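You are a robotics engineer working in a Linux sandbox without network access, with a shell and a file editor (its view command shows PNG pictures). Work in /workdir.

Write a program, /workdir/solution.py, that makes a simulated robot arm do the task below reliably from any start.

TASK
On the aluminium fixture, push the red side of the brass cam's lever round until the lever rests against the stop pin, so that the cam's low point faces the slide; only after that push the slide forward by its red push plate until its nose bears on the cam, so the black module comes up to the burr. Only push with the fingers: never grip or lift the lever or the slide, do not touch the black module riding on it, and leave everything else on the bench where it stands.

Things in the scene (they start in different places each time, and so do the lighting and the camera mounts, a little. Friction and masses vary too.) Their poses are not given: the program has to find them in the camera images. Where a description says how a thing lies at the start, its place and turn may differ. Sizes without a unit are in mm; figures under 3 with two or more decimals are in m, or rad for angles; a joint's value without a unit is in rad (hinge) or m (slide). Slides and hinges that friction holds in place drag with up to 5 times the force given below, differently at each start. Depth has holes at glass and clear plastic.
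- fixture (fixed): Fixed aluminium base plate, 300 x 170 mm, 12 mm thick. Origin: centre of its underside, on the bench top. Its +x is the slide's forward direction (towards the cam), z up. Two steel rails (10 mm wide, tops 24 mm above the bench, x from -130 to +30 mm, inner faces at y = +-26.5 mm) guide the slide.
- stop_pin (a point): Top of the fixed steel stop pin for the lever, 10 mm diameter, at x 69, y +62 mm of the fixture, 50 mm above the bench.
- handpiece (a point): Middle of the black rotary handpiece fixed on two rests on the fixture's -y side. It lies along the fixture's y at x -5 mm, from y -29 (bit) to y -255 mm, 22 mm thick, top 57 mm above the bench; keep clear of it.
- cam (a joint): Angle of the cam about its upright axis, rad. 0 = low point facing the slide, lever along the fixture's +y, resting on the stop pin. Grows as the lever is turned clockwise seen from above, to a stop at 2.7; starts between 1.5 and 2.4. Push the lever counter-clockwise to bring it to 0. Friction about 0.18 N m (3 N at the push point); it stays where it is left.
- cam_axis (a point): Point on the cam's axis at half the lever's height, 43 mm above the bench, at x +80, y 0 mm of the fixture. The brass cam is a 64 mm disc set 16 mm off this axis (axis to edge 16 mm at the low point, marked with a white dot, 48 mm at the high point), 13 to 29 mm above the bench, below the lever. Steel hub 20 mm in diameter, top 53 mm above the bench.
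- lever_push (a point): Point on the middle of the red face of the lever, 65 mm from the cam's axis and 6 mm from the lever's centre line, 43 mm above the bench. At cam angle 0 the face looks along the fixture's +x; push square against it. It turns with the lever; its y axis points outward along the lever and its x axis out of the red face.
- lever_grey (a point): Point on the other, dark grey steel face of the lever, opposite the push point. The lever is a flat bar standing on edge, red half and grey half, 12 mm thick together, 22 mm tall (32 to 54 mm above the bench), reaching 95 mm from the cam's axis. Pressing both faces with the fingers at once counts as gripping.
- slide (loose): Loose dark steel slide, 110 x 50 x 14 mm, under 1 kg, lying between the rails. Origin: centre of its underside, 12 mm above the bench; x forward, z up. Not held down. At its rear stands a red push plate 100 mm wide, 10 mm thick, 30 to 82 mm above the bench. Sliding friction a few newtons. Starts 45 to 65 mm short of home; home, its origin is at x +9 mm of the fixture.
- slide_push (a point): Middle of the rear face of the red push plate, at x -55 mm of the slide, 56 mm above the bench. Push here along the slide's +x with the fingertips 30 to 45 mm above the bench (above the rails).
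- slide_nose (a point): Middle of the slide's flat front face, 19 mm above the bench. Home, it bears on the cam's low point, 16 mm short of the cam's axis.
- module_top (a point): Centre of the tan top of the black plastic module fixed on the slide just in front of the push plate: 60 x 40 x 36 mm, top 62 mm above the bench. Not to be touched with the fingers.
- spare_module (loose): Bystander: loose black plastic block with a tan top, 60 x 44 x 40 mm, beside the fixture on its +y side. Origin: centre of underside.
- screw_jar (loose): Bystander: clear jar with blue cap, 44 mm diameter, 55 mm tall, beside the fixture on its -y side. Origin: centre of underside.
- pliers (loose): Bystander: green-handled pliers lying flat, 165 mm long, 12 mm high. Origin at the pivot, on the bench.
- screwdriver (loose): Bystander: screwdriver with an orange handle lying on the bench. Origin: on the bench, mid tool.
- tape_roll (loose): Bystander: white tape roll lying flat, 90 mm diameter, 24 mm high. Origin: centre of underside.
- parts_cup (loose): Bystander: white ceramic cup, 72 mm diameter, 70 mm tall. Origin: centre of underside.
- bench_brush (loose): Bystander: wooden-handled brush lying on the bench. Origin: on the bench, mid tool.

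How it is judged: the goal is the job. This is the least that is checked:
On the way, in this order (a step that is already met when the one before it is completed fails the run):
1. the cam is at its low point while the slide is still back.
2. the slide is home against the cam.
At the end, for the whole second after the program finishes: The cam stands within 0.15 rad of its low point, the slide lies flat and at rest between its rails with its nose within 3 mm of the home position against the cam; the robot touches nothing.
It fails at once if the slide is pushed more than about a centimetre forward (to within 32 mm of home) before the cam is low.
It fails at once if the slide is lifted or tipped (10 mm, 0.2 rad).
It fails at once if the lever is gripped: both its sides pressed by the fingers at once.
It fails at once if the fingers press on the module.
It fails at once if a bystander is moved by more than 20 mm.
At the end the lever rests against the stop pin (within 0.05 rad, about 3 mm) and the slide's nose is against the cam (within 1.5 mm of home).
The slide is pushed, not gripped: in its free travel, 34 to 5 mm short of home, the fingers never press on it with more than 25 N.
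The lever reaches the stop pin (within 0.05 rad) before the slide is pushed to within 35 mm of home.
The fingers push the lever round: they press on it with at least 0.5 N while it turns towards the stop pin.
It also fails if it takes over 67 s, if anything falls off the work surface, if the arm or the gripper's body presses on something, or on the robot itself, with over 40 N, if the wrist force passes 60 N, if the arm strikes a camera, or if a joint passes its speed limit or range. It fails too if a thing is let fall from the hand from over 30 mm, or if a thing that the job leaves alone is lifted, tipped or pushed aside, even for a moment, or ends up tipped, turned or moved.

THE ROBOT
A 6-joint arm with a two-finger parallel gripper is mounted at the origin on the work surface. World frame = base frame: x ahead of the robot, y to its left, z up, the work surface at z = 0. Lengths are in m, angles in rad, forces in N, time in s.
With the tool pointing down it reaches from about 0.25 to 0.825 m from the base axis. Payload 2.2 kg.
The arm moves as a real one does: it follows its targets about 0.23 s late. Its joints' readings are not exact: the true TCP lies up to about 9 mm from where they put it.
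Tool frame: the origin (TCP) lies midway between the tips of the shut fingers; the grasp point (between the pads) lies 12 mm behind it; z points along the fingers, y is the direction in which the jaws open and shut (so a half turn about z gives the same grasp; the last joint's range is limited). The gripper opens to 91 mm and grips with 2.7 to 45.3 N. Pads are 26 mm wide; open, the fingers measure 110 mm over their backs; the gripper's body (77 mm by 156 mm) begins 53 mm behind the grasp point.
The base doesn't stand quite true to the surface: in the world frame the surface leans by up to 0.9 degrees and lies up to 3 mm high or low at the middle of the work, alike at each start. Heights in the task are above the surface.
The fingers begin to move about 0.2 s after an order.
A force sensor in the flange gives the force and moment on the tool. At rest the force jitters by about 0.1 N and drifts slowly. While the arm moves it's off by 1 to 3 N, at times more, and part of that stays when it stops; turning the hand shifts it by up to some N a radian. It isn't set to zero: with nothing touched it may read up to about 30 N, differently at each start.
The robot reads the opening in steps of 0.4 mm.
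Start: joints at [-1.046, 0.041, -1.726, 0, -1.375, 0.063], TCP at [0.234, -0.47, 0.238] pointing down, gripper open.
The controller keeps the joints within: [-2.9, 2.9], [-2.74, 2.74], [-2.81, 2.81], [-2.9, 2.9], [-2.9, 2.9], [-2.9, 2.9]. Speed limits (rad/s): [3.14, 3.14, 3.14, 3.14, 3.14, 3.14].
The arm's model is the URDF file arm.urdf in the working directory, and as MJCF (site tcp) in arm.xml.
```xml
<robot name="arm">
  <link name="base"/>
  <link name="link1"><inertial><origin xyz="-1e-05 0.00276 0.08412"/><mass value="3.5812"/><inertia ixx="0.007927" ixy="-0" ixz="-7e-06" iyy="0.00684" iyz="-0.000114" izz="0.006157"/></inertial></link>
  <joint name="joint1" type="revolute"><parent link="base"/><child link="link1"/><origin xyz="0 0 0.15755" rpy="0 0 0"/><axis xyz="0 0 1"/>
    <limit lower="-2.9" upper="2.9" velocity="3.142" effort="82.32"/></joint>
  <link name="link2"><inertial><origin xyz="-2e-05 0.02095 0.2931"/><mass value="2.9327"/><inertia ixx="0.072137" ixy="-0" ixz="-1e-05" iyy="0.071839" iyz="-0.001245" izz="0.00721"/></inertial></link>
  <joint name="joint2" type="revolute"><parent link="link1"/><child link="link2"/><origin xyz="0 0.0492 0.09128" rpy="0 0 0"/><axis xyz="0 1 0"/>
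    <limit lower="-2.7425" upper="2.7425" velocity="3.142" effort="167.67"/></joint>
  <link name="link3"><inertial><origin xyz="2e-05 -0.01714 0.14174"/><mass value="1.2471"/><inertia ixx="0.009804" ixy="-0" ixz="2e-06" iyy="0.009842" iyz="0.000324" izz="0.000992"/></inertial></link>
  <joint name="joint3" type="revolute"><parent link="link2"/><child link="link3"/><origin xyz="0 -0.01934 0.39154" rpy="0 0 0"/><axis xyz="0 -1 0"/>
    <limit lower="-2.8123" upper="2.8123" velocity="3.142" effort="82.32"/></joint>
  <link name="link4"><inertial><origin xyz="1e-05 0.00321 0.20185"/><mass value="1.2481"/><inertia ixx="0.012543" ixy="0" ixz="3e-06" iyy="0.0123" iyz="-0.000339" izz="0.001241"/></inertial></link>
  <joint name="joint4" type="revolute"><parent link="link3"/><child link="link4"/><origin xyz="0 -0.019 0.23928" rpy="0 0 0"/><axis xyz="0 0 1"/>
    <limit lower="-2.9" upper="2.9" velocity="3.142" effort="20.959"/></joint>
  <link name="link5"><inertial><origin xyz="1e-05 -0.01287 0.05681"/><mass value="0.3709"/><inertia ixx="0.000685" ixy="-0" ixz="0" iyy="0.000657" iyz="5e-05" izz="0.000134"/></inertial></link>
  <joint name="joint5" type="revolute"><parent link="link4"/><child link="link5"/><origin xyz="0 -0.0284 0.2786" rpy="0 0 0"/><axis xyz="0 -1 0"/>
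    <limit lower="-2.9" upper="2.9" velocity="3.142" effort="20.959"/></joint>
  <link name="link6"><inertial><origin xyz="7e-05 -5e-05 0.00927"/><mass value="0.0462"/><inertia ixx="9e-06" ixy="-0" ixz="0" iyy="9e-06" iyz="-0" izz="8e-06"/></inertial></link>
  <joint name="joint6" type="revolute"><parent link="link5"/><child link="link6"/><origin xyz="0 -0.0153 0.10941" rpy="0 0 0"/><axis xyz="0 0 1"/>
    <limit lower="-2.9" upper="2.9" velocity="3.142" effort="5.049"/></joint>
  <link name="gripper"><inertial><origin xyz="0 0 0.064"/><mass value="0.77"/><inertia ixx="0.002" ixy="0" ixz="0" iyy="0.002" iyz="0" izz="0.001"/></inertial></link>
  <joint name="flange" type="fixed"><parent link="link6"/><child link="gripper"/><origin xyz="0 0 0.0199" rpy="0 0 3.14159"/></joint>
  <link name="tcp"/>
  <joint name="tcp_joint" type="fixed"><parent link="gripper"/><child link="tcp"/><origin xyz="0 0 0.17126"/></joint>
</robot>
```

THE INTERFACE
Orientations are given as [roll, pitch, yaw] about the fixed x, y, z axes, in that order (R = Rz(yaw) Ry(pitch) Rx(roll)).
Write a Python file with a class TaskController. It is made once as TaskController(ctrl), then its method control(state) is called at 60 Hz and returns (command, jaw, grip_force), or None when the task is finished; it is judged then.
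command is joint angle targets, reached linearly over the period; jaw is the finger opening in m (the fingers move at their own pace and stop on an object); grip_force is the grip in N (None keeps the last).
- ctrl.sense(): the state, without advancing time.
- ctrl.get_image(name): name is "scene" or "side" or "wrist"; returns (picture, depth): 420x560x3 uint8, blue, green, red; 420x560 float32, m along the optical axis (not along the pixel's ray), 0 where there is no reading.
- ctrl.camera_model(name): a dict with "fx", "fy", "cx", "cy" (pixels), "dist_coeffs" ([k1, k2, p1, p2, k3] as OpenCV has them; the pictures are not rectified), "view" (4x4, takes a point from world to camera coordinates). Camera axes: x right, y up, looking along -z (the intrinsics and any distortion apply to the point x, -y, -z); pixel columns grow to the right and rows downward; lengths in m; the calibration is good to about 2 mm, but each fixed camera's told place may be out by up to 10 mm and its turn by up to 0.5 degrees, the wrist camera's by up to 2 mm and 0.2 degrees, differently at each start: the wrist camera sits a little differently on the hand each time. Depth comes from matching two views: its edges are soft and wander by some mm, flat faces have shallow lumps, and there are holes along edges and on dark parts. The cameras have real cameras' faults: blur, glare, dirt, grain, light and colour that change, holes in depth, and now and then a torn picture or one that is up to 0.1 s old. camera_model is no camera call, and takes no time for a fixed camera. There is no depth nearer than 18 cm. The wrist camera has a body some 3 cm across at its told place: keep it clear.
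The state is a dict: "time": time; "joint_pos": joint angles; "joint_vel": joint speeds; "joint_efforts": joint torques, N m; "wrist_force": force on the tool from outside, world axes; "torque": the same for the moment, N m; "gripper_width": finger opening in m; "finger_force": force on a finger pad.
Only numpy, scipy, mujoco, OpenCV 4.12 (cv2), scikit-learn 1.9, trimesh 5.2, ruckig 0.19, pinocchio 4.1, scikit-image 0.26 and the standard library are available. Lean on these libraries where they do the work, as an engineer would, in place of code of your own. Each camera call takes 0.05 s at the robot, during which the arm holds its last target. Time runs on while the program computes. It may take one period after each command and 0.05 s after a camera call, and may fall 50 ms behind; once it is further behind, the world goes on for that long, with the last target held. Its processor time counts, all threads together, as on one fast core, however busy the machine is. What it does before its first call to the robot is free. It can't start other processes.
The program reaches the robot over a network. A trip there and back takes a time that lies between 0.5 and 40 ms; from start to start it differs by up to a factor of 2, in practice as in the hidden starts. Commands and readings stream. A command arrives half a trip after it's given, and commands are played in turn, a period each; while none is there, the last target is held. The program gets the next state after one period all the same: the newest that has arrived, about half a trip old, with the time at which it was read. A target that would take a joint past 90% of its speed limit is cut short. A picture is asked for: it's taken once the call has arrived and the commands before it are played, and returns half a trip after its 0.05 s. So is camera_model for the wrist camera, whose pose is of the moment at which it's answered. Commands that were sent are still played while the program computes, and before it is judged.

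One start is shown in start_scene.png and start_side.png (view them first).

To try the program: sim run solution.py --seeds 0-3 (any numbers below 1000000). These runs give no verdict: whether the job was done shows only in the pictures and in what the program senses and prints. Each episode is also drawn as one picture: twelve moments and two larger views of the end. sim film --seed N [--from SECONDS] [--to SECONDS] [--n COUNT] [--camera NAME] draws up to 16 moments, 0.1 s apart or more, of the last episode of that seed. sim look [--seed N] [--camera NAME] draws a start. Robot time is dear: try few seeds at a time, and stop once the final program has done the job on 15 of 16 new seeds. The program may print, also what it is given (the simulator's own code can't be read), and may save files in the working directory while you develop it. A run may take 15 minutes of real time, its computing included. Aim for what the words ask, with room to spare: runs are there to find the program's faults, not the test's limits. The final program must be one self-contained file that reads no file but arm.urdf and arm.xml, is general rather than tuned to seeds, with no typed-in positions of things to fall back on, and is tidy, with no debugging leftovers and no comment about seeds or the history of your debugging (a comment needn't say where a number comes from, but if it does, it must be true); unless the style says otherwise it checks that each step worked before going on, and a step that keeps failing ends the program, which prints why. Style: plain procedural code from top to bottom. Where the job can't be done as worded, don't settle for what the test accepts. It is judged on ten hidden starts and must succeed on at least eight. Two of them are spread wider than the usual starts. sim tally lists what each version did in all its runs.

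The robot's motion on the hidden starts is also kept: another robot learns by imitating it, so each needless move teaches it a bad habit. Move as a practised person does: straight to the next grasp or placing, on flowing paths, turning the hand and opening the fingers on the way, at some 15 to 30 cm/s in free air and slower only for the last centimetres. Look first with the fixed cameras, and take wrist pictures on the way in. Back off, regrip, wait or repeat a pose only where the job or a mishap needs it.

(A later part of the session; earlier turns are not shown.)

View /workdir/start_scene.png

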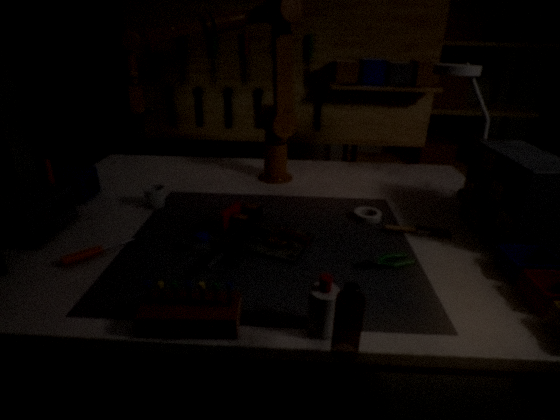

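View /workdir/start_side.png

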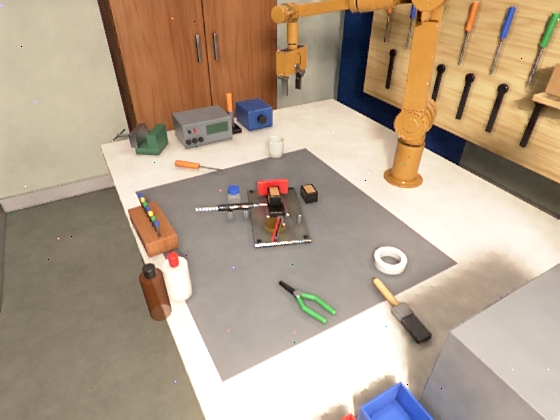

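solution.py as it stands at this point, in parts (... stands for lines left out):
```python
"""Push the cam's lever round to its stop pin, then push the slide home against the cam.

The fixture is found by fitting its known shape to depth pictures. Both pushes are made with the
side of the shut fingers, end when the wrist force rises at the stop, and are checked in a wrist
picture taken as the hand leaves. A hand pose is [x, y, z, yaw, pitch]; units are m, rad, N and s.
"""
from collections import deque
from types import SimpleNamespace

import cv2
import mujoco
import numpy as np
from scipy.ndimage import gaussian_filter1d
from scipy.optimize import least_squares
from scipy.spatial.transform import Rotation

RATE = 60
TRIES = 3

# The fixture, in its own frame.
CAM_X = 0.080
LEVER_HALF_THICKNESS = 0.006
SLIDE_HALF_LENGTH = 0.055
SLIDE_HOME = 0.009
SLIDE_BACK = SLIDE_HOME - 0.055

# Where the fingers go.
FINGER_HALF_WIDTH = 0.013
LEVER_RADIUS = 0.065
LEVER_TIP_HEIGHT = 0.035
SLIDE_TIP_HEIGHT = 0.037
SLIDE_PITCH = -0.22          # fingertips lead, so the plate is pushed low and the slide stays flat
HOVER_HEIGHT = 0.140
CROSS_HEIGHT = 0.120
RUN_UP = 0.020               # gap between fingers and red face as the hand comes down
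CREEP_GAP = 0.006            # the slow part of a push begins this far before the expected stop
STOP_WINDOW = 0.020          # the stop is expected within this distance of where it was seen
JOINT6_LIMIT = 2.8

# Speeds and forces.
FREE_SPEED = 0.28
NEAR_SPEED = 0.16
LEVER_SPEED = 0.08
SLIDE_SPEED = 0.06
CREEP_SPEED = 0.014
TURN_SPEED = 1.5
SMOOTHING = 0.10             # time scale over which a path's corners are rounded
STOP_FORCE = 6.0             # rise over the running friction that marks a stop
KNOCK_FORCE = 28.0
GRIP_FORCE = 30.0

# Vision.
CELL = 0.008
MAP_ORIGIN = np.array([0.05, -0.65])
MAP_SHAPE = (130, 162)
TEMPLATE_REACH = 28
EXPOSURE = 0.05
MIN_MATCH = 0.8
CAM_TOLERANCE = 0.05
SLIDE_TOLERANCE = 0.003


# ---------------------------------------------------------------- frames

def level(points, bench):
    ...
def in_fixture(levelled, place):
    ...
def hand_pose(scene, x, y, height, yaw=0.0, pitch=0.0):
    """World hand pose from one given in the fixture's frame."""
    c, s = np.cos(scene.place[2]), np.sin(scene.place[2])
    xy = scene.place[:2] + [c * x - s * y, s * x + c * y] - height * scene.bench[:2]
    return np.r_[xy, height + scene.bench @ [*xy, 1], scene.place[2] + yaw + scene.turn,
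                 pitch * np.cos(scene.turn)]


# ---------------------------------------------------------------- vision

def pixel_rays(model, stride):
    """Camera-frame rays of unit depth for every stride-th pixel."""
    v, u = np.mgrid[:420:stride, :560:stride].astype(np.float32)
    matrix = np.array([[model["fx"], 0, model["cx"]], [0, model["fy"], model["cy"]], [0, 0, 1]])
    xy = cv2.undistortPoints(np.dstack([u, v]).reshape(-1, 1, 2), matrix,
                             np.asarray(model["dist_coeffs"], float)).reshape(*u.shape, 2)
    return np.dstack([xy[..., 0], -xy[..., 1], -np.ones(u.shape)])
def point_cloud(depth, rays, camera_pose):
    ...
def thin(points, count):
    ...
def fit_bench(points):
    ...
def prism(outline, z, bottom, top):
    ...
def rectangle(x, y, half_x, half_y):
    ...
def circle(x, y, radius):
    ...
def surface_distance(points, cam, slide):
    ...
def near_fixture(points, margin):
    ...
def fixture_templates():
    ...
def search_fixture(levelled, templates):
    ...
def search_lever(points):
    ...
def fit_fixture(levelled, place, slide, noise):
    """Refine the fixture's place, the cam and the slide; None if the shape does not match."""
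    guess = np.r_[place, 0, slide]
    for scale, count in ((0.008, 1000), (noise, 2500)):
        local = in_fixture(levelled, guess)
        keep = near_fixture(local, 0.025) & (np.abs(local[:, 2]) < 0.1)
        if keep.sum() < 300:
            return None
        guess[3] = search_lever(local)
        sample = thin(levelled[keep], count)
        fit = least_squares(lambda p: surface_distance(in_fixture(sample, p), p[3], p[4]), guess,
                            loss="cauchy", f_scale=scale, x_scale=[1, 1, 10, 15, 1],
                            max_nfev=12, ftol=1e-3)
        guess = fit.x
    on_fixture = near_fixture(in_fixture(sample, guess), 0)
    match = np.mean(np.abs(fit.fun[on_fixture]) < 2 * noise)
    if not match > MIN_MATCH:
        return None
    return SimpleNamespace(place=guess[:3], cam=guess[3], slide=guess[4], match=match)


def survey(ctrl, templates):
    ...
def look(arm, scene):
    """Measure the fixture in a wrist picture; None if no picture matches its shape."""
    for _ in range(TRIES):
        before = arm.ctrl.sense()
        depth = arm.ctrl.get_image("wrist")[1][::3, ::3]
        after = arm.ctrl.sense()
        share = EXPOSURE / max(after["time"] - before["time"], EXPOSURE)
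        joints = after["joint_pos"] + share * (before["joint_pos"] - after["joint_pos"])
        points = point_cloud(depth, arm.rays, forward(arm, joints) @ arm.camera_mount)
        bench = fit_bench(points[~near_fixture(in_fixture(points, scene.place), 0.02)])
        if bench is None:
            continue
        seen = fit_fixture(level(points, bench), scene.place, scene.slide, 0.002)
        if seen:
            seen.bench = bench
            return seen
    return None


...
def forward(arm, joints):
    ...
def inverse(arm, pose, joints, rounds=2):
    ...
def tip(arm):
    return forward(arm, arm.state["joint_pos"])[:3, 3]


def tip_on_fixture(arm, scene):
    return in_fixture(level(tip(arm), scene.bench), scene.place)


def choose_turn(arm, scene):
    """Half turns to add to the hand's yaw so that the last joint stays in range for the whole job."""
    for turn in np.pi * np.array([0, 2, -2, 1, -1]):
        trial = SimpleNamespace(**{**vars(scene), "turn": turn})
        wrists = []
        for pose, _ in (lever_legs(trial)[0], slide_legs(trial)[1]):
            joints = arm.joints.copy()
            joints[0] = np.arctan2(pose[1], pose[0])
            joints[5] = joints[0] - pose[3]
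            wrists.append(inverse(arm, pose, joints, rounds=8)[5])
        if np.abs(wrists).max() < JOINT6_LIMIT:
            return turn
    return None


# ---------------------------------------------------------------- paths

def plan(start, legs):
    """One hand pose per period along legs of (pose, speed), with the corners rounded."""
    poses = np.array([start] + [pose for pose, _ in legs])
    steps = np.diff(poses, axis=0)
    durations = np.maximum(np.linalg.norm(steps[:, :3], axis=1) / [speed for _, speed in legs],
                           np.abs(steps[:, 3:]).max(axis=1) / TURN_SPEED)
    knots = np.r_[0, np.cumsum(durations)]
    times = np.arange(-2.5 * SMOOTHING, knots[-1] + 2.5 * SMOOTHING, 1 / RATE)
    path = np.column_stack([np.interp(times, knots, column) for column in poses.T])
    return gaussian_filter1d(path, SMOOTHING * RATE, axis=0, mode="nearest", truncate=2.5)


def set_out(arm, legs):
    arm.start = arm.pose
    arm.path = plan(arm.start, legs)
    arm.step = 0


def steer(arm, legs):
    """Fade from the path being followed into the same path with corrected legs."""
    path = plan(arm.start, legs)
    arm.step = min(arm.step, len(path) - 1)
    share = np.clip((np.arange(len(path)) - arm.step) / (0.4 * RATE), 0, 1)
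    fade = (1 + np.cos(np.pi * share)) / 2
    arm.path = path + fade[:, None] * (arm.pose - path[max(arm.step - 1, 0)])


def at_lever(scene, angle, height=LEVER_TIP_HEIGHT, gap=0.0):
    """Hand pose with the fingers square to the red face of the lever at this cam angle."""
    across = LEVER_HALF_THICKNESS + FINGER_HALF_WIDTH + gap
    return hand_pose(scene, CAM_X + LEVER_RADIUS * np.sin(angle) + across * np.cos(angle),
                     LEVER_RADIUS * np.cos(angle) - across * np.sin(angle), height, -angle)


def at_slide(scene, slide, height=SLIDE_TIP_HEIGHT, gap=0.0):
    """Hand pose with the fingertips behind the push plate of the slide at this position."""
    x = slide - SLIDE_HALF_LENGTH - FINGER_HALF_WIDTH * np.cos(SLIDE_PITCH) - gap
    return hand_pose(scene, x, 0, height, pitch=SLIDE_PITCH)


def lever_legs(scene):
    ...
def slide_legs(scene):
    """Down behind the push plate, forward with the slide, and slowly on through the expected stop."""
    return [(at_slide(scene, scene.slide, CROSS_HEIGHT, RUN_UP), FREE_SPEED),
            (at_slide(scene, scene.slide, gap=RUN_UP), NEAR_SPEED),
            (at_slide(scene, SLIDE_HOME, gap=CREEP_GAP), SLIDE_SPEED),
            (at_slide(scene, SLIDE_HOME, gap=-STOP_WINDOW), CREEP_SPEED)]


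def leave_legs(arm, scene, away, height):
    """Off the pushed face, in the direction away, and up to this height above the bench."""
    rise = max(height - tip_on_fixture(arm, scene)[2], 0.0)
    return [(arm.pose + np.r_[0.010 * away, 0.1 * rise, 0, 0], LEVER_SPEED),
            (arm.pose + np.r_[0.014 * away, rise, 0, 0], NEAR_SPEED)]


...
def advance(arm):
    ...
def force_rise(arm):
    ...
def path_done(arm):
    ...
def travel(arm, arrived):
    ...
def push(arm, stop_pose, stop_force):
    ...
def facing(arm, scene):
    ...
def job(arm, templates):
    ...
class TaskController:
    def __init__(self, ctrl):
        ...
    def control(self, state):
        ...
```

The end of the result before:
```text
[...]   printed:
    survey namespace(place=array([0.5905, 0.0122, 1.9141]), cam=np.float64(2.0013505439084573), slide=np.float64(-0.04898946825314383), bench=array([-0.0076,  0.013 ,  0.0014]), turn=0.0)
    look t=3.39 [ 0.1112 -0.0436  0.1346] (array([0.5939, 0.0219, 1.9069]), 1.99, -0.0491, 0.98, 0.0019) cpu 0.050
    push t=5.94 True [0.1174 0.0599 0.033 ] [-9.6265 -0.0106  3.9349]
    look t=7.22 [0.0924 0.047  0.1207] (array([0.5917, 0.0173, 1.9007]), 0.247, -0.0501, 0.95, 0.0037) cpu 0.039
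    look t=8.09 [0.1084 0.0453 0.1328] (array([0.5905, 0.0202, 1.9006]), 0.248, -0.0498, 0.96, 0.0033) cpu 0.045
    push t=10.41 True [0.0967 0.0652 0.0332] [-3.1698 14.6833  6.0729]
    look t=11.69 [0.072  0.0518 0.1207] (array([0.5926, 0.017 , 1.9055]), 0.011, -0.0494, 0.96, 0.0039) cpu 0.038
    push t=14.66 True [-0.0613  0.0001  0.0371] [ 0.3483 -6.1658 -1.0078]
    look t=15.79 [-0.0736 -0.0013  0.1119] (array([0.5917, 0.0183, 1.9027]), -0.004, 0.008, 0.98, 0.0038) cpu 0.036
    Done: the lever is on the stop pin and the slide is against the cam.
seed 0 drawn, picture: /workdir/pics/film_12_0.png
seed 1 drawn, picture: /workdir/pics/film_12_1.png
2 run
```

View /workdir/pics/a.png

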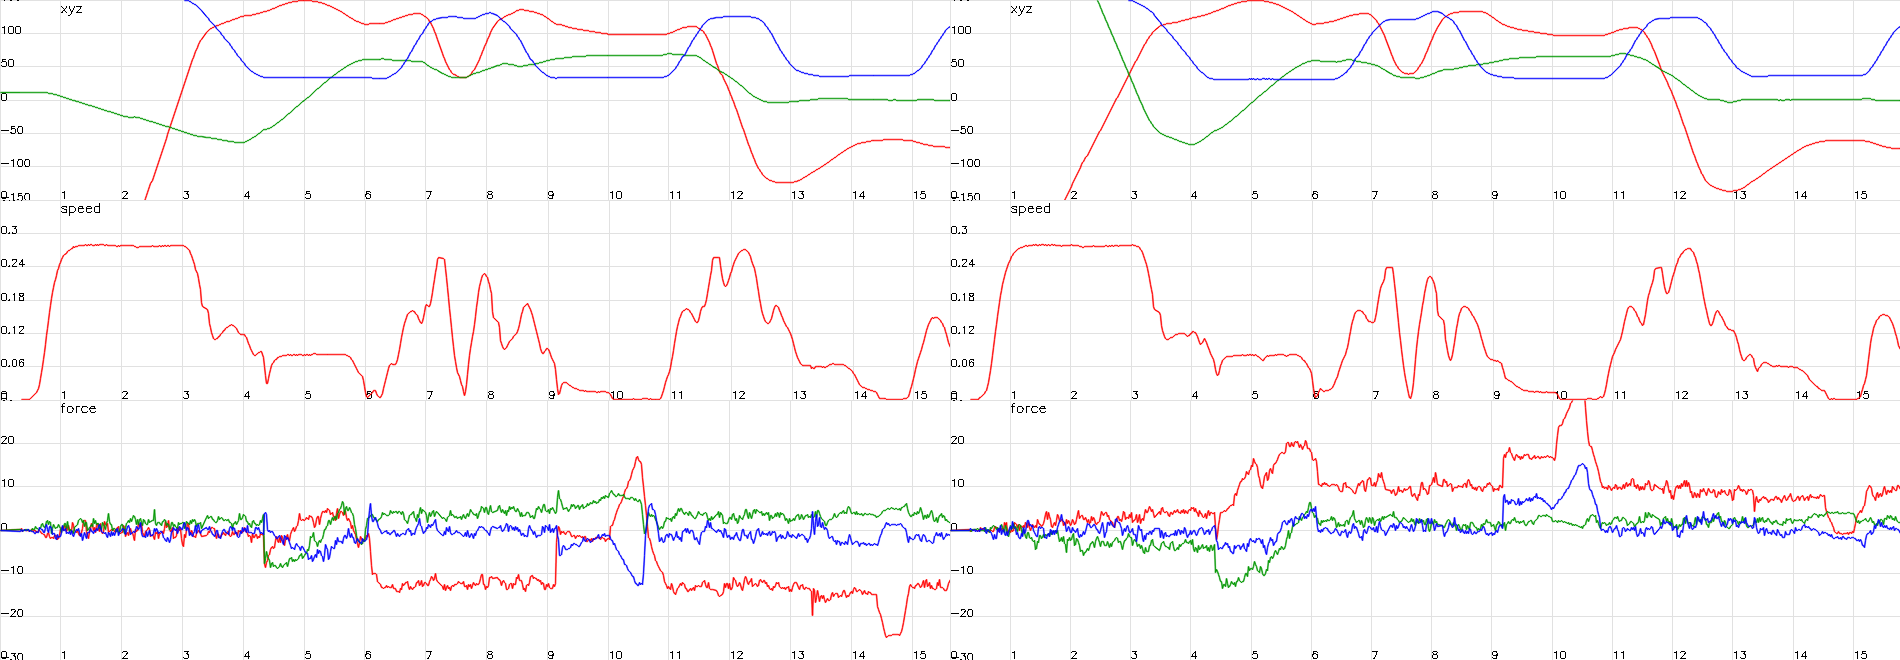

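```bash
cd /workdir; python - <<'E'
s=open('solution.py').read()
def rep(a,b):
    global s
    assert s.count(a)==1,a
    s=s.replace(a,b)
rep("side of the shut fingers, end when the wrist force rises at the stop, and are checked in a wrist\npicture taken as the hand leaves. A hand pose is [x, y, z, yaw, pitch]; units are m, rad, N and s.",
    "side of the shut fingers, end when the hand stalls and the wrist force rises at the stop, and are\nchecked in a wrist picture taken as the hand leaves.\n\nA hand pose is [x, y, z, yaw, pitch]. Units are m, rad, N and s.")
rep("RATE = 60\n","RATE = 60\nARM_LAG = 0.23\n")
rep("CREEP_SPEED = 0.014","CREEP_SPEED = 0.016\nSTALL_SPEED = 0.005")
rep("CREEP_GAP = 0.006 ","CREEP_GAP = 0.005 ")
rep("KNOCK_FORCE = 28.0","KNOCK_FORCE = 30.0")
rep("GRIP_FORCE = 30.0","GRIP_FORCE = 15.0")
rep("SLIDE_HALF_LENGTH = 0.055\n","")
rep("SLIDE_PITCH = -0.22          # fingertips lead, so the plate is pushed low and the slide stays flat\n",
    "SLIDE_PITCH = -0.22          # fingertips lead, so the plate is pushed low and does not tip\nSLIDE_REACH = 0.055 + FINGER_HALF_WIDTH * np.cos(SLIDE_PITCH)   # tool point to slide origin\n")
rep("""    x = slide - SLIDE_HALF_LENGTH - FINGER_HALF_WIDTH * np.cos(SLIDE_PITCH) - gap
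    return hand_pose(scene, x, 0, height, pitch=SLIDE_PITCH)""","""    return hand_pose(scene, slide - SLIDE_REACH - gap, 0, height, pitch=SLIDE_PITCH)""")
rep("""

# ---------------------------------------------------------------- vision""",'''

def slide_direction(scene):
    """The fixture's +x as a level world vector."""
    return np.array([np.cos(scene.place[2]), np.sin(scene.place[2]), 0])


# ---------------------------------------------------------------- vision''')
i=s.index("def choose_turn"); j=s.index("def at_lever")
s=s[:i]+'''def choose_turn(arm, scene):
    """Yaw to add to the hand so that the last joint stays in range for the whole job."""
    for half_turns, skew in product((0, 2, -2, 1, -1), (0, -0.2, 0.2)):
        trial = SimpleNamespace(**{**vars(scene), "turn": half_turns * np.pi + skew})
        wrists = []
        for pose in (at_lever(trial, trial.cam), at_lever(trial, 0),
                     at_slide(trial, trial.slide, gap=RUN_UP)):
            joints = arm.joints.copy()
            joints[0] = np.arctan2(pose[1], pose[0])
            joints[5] = joints[0] - pose[3]
            wrists.append(inverse(arm, pose, joints, rounds=8)[5])
        if np.abs(wrists).max() < JOINT6_LIMIT:
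            return trial.turn
    return None


# ---------------------------------------------------------------- paths

def plan(start, legs):
    """One hand pose per period along legs of (pose, speed), and the time at which each leg ends."""
    poses = np.array([start] + [pose for pose, _ in legs])
    steps = np.diff(poses, axis=0)
    durations = np.maximum(np.linalg.norm(steps[:, :3], axis=1) / [speed for _, speed in legs],
                           np.abs(steps[:, 3:]).max(axis=1) / TURN_SPEED)
    knots = 2 * SMOOTHING + np.r_[0, np.cumsum(durations)]
    times = np.arange(0, knots[-1] + 2.5 * SMOOTHING, 1 / RATE)
    path = np.column_stack([np.interp(times, knots, column) for column in poses.T])
    return gaussian_filter1d(path, SMOOTHING * RATE, axis=0, mode="nearest"), knots[1:]


def set_out(arm, legs):
    """Begin a path at the pose last commanded."""
    arm.start = arm.pose
    arm.path, arm.leg_ends = plan(arm.start, legs)
    arm.step = 0


def steer(arm, legs):
    """Fade from the path being followed into the same path with corrected legs."""
    path, arm.leg_ends = plan(arm.start, legs)
    share = np.clip((np.arange(len(path)) - arm.step) / (0.4 * RATE), 0, 1)
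    fade = (1 + np.cos(np.pi * share)) / 2
    arm.path = path + fade[:, None] * (arm.pose - path[arm.step - 1])


'''+s[j:]
rep("from types import","from itertools import product\nfrom types import")
i=s.index("def leave_legs")
s=s[:i]+'''def leave_legs(arm, scene, push_direction):
    """Straight back off the pushed face, then up to the crossing height."""
    back = np.r_[-push_direction, 0, 0]
    up = np.r_[0, 0, CROSS_HEIGHT - tip_on_fixture(arm, scene)[2], 0, 0]
    return [(arm.pose + 0.010 * back, SLIDE_SPEED), (arm.pose + 0.012 * back + up, NEAR_SPEED)]


# ---------------------------------------------------------------- moving

def next_command(arm):
    arm.pose = arm.path[arm.step]
    arm.step += 1
    arm.joints = inverse(arm, arm.pose, arm.joints)
    return arm.joints, 0.0, GRIP_FORCE


def travel(arm, until=np.inf):
    """Follow the path up to the given time on it."""
    while arm.step < min(until * RATE, len(arm.path)):
        yield next_command(arm)


def push(arm, stop_pose, direction, stop_force):
    """Follow the rest of the path into a stop; True if the stop was felt where it should be.

    The force is compared with its level while the hand last moved, which holds both the sensor's
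    offset and the running friction.
    """
    trail = deque([tip(arm)], maxlen=RATE // 10 + 1)
    running = deque([arm.state["wrist_force"]], maxlen=RATE // 2)
    stopped = knocked = False
    while arm.step < len(arm.path) and not (stopped or knocked):
        yield next_command(arm)
        trail.append(tip(arm))
        velocity = (trail[-1] - trail[0]) * RATE / (len(trail) - 1)
        at_stop = np.linalg.norm(trail[-1] - stop_pose[:3]) < STOP_WINDOW
        stalled = (velocity @ direction if at_stop else np.linalg.norm(velocity)) < STALL_SPEED
        if not stalled:
            running.append(arm.state["wrist_force"])
        rise = arm.state["wrist_force"] - np.median(running, axis=0)
        stopped = at_stop and stalled and -rise @ direction > stop_force
        knocked = np.linalg.norm(rise) > KNOCK_FORCE
    arm.pose = np.r_[tip(arm), arm.pose[3:]]   # the target has run ahead: drop it to unload the arm
    return stopped


# ---------------------------------------------------------------- the job

def job(arm, templates):
    """The whole task, yielding one command per period."""
    wrist = arm.ctrl.camera_model("wrist")
    arm.joints = np.array(arm.state["joint_pos"])
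    tool = forward(arm, arm.joints)
    arm.pose = np.r_[tool[:3, 3], np.arctan2(tool[1, 0], tool[0, 0]), 0]
    arm.camera_mount = np.linalg.inv(wrist["view"] @ tool)
    arm.rays = pixel_rays(wrist, WRIST_STRIDE)

    # Find the fixture with the fixed cameras.
    scene = survey(arm.ctrl, templates)
    if scene is None:
        print("Stopped: the fixed cameras do not show the fixture.")
        return
    scene.turn = choose_turn(arm, scene)
    if scene.turn is None:
        print("Stopped: the wrist cannot turn far enough for this fixture.")
        return

    for attempt in range(TRIES):
        # Go to the lever, correcting the aim from a wrist picture as the hand starts down.
        set_out(arm, lever_legs(scene))
        yield from travel(arm, arm.leg_ends[0] + ARM_LAG)
        seen = look(arm, scene)
        if seen is None:
            print("Stopped: the wrist camera does not show the fixture.")
            return
        vars(scene).update(vars(seen))
        steer(arm, lever_legs(scene))

        # Push it round to the pin. Where it stops also tells where along its x the fixture stands.
        ahead, stop_pose = slide_direction(scene), at_lever(scene, 0)
        stopped = yield from push(arm, stop_pose, -ahead, STOP_FORCE * (1 + 1.5 * attempt))
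        if stopped:
            scene.place[:2] += ahead[:2] * ((tip(arm) - stop_pose[:3]) @ ahead)

        # Check the lever while crossing over to the slide.
        yaw = arm.pose[3] - scene.turn
        leave = leave_legs(arm, scene, -np.array([np.cos(yaw), np.sin(yaw), 0]))
        set_out(arm, leave + slide_legs(scene))
        yield from travel(arm, arm.leg_ends[1] + ARM_LAG + 0.15)
        seen = look(arm, scene)
        if seen is None:
            print("Stopped: the wrist camera does not show whether the lever is at the pin.")
            return
        scene.bench, scene.cam, scene.slide = seen.bench, seen.cam, seen.slide
        if stopped and scene.cam < CAM_TOLERANCE:
            break
    else:
        print(f"Stopped: the lever did not come to rest on the pin (cam at {scene.cam:.2f} rad).")
        return

    steer(arm, leave + slide_legs(scene))
    for attempt in range(TRIES):
        # Push the slide home.
        stop_pose = at_slide(scene, SLIDE_HOME)
        stopped = yield from push(arm, stop_pose, ahead, STOP_FORCE * (1 + attempt))
        scene.slide = np.clip(tip_on_fixture(arm, scene)[0] + SLIDE_REACH, scene.slide, SLIDE_HOME)

        # Check it once the hand is clear.
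        set_out(arm, leave_legs(arm, scene, ahead))
        yield from travel(arm)
        seen = look(arm, scene)
        if seen is None:
            print("Stopped: the wrist camera does not show whether the slide is home.")
            return
        scene.slide = seen.slide
        if stopped and SLIDE_HOME - scene.slide < SLIDE_TOLERANCE:
            print("Done: the lever is on the stop pin and the slide is against the cam.")
            return
        set_out(arm, slide_legs(scene))
    print(f"Stopped: the slide did not come to bear on the cam "
          f"({1000 * (SLIDE_HOME - scene.slide):.0f} mm short of home).")


class TaskController:
    def __init__(self, ctrl):
        model = mujoco.MjModel.from_xml_path("arm.xml")
        self.arm = SimpleNamespace(ctrl=ctrl, model=model, data=mujoco.MjData(model))
        self.commands = job(self.arm, fixture_templates())

    def control(self, state):
        self.arm.state = state
        return next(self.commands, None)
'''
rep("EXPOSURE = 0.05\n","WRIST_STRIDE = 3\nEXPOSURE = 0.05\n")
rep("[1][::3, ::3]","[1][::WRIST_STRIDE, ::WRIST_STRIDE]")
rep(", slide=guess[4], match=match)",", slide=guess[4])")
open('solution.py','w').write(s)
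w=open('dev/wrap.txt').read().replace(",force_rise(arm))",")")
open('dev/wrap.txt','w').write(w)
E
cat solution.py dev/wrap.txt > dev/logged.py; sim run dev/logged.py --seeds 2-5 | sed 's/np.float64//g'; python dev/plot.py 4
```

View /workdir/pics/a.png

```text
seed 2: ran (12.54 s, 0.23 s of it while the program computed)
  peaks (forces smoothed over 0.04 s; joint_speed as a share of its limit): {'wrist_N': 14.39, 'joint_speed': 0.39}
  printed:
    survey namespace(place=array([ 0.4815, -0.1075,  1.2284]), cam=(1.7632221724854866), slide=(-0.04448599134556559), bench=array([-0.0039,  0.0181, -0.0066]), turn=0.0)
    look t=2.91 [ 0.1162 -0.0414  0.1353] (array([ 0.4846, -0.1121,  1.2173]), 1.749, -0.0426, '', 0.0029) cpu 0.030
    push t=5.92 True [0.0995 0.064  0.0343]
    look t=7.20 [0.0731 0.0524 0.1166] (array([ 0.4851, -0.1122,  1.22  ]), 0.016, -0.0433, '', 0.0027) cpu 0.030
    push t=10.02 True [-0.0598 -0.0002  0.0369]
    look t=11.17 [-0.0701 -0.001   0.1117] (array([ 0.4863, -0.114 ,  1.2164]), 0.001, 0.0086, '', 0.0028) cpu 0.026
    Done: the lever is on the stop pin and the slide is against the cam.
seed 3: ran (13.96 s, 0.22 s of it while the program computed)
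  peaks (forces smoothed over 0.04 s; joint_speed as a share of its limit): {'wrist_N': 18.32, 'joint_speed': 0.4}
  printed:
    survey namespace(place=array([0.579 , 0.0522, 1.6142]), cam=(2.1670123192806474), slide=(-0.056249759897089954), bench=array([-0.0045,  0.0072,  0.0002]), turn=0.0)
    look t=3.52 [ 0.0968 -0.0548  0.1334] (array([0.5857, 0.0544, 1.6124]), 2.167, -0.0535, '', 0.0046) cpu 0.027
    push t=7.14 True [0.0987 0.0672 0.0335]
    look t=8.44 [0.0692 0.054  0.1176] (array([0.5851, 0.0532, 1.6137]), 0.008, -0.0534, '', 0.006) cpu 0.025
    push t=11.44 True [-0.0599 -0.0002  0.037 ]
    look t=12.59 [-0.07   -0.0012  0.1124] (array([0.5849, 0.0537, 1.6099]), 0.001, 0.0085, '', 0.0063) cpu 0.026
    Done: the lever is on the stop pin and the slide is against the cam.
seed 4: ran (13.64 s, 0.21 s of it while the program computed)
  peaks (forces smoothed over 0.04 s; joint_speed as a share of its limit): {'wrist_N': 15.79, 'joint_speed': 0.39}
  printed:
    survey namespace(place=array([ 0.5816, -0.0253,  1.2047]), cam=(2.2789198183649457), slide=(-0.04560524959403133), bench=array([-0.0122,  0.014 ,  0.0069]), turn=0.0)
    look t=3.26 [ 0.0854 -0.0625  0.1345] (array([ 0.5923, -0.0193,  1.209 ]), 2.28, -0.0351, '', 0.0001) cpu 0.030
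    push t=7.00 True [0.0997 0.066  0.0349]
    look t=8.28 [0.0757 0.0491 0.1226] (array([ 0.5915, -0.0167,  1.2081]), 0.006, -0.0443, '', 0.0001) cpu 0.029
    push t=11.12 True [-0.0596  0.0008  0.0363]
    look t=12.27 [-0.0696  0.0002  0.1116] (array([ 0.5931, -0.0172,  1.2082]), 0.0, 0.0083, '', 0.0008) cpu 0.026
    Done: the lever is on the stop pin and the slide is against the cam.
seed 5: ran (13.23 s, 0.21 s of it while the program computed)
  peaks (forces smoothed over 0.04 s; joint_speed as a share of its limit): {'wrist_N': 14.98, 'joint_speed': 0.39}
  printed:
    survey namespace(place=array([0.5227, 0.0037, 1.3909]), cam=(1.5464936058110792), slide=(-0.055154744802925426), bench=array([-0.0071,  0.0126,  0.0015]), turn=0.0)
    look t=3.33 [ 0.1281 -0.0277  0.1328] (array([0.5302, 0.0141, 1.3735]), 1.543, -0.054, '', 0.0005) cpu 0.031
    push t=6.41 True [0.0979 0.066  0.0348]
    look t=7.69 [0.0729 0.0497 0.1215] (array([0.5282, 0.0156, 1.371 ]), 0.012, -0.0545, '', 0.0023) cpu 0.025
    push t=10.72 True [-0.0598 -0.0001  0.0369]
    look t=11.87 [-0.0699 -0.0008  0.1122] (array([0.5298, 0.0146, 1.3688]), -0.0, 0.0086, '', 0.0036) cpu 0.029
    Done: the lever is on the stop pin and the slide is against the cam.
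seed 2 drawn, picture: /workdir/pics/film_16_2.png
seed 3 drawn, picture: /workdir/pics/film_16_3.png
seed 4 drawn, picture: /workdir/pics/film_16_4.png
seed 5 drawn, picture: /workdir/pics/film_16_5.png
4 run
```

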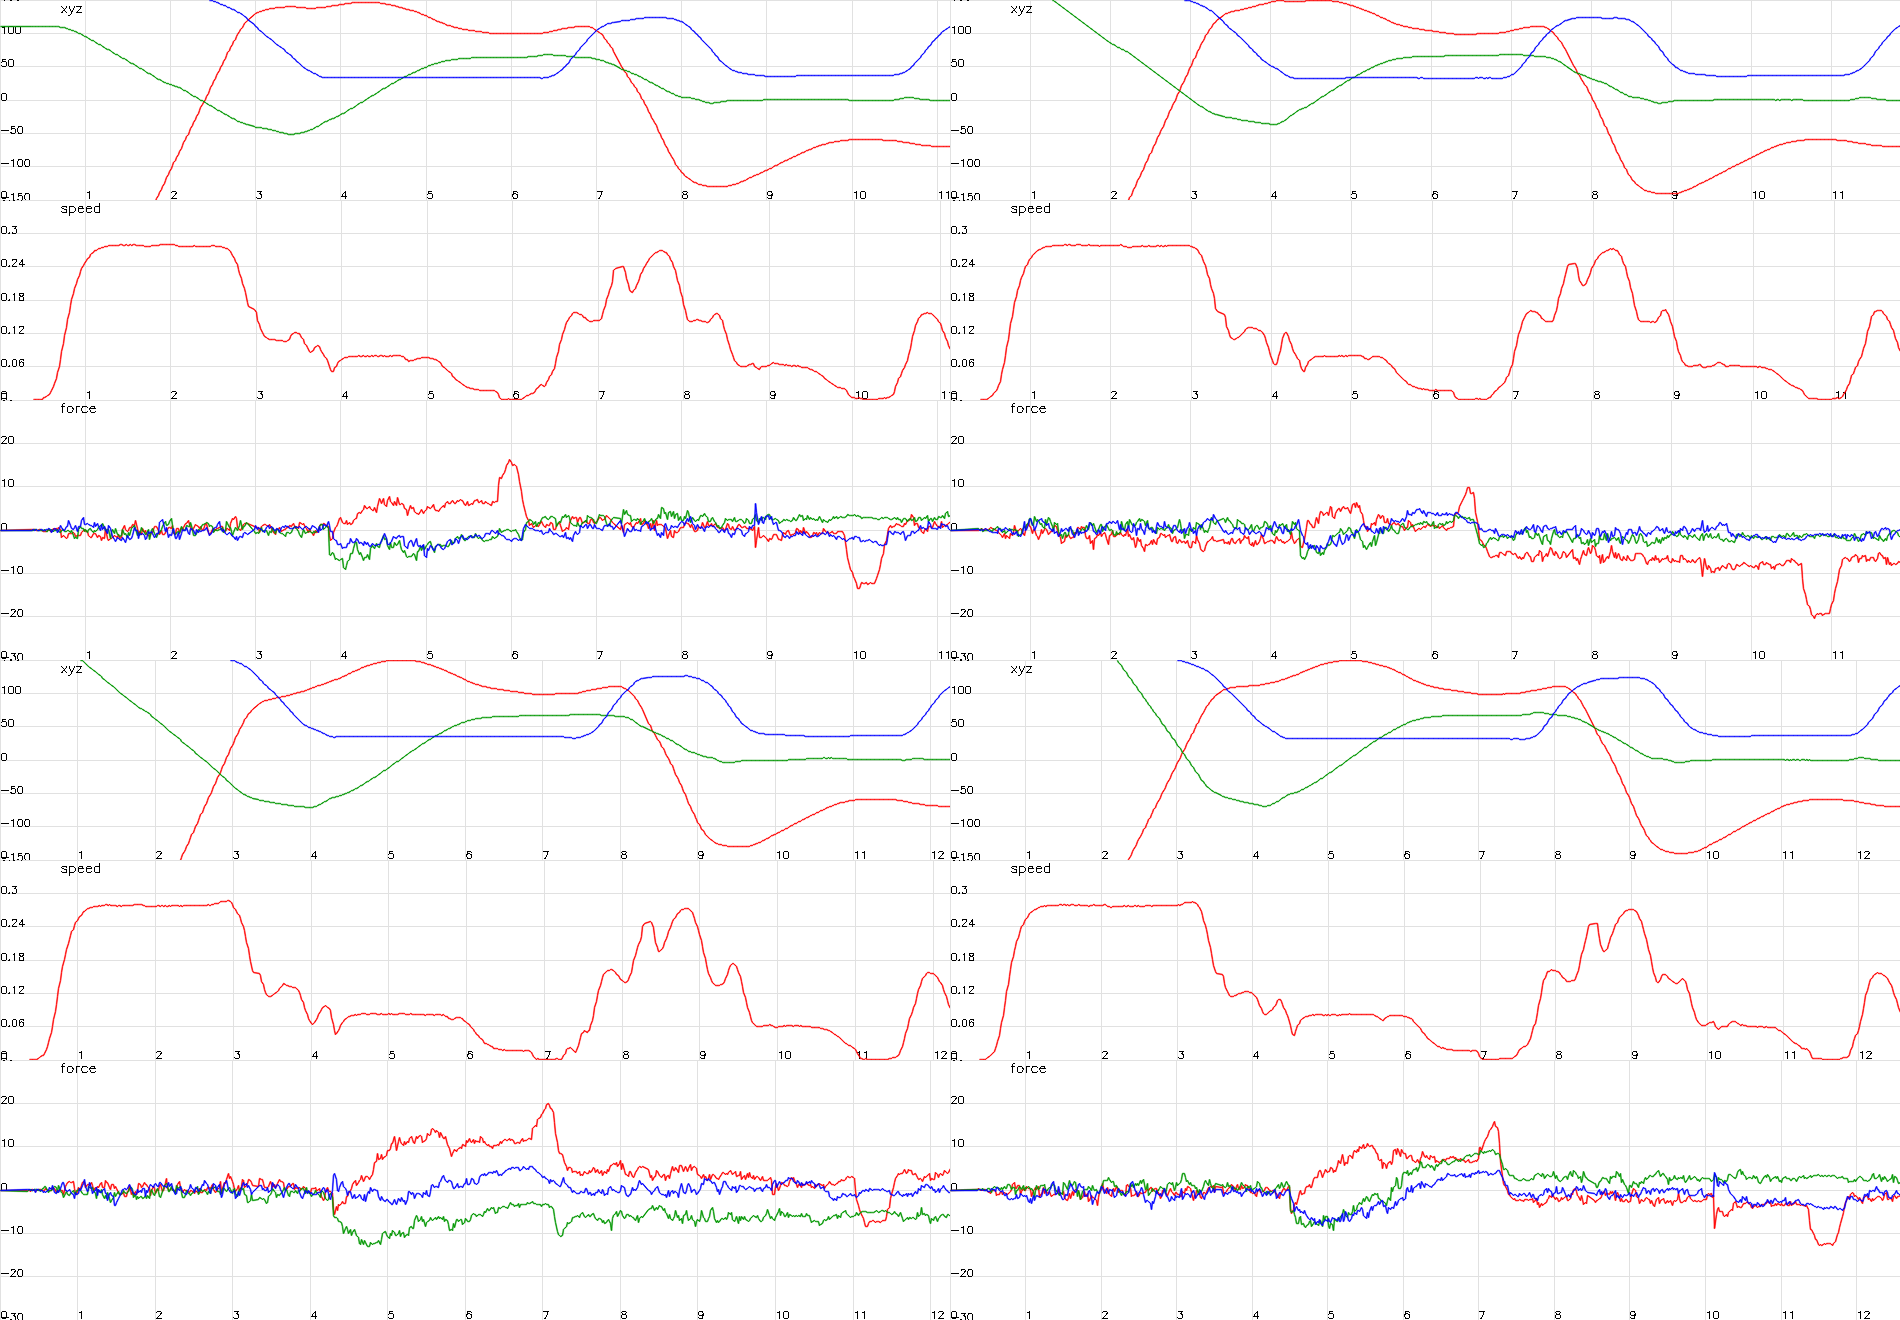

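View /workdir/pics/film_16_4.png

```bash
cd /workdir; sim film --seed 4 --from 3.3 --to 12.3 --n 16 --camera wrist; cat > dev/ends.py <<'E'
import sys,pickle,glob,cv2,numpy as np
rows=[]
for f in sorted(glob.glob('data/run*'))[-int(sys.argv[1]):]:
    L=pickle.load(open(f,'rb')); w=[p[1][0] for p in L['pics'] if p[0]=='wrist']
    rows.append(np.hstack([w[0],w[-2],w[-1]]))
cv2.imwrite('pics/b.png',np.vstack(rows))
E
python dev/ends.py 4
```

View /workdir/pics/b.png

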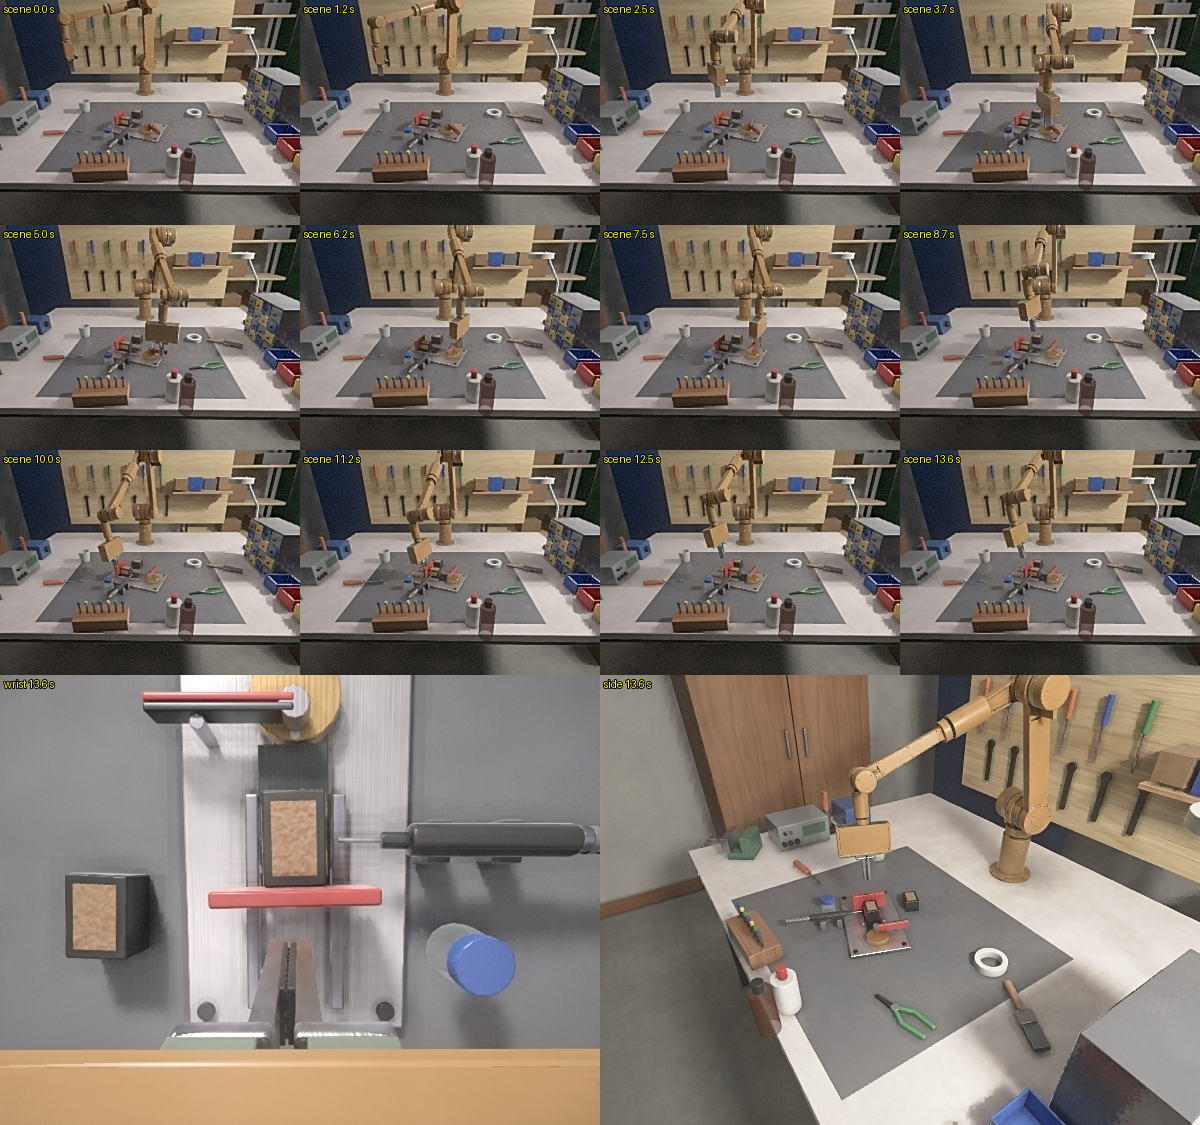

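```text
picture: /workdir/pics/part_0_4.png
```

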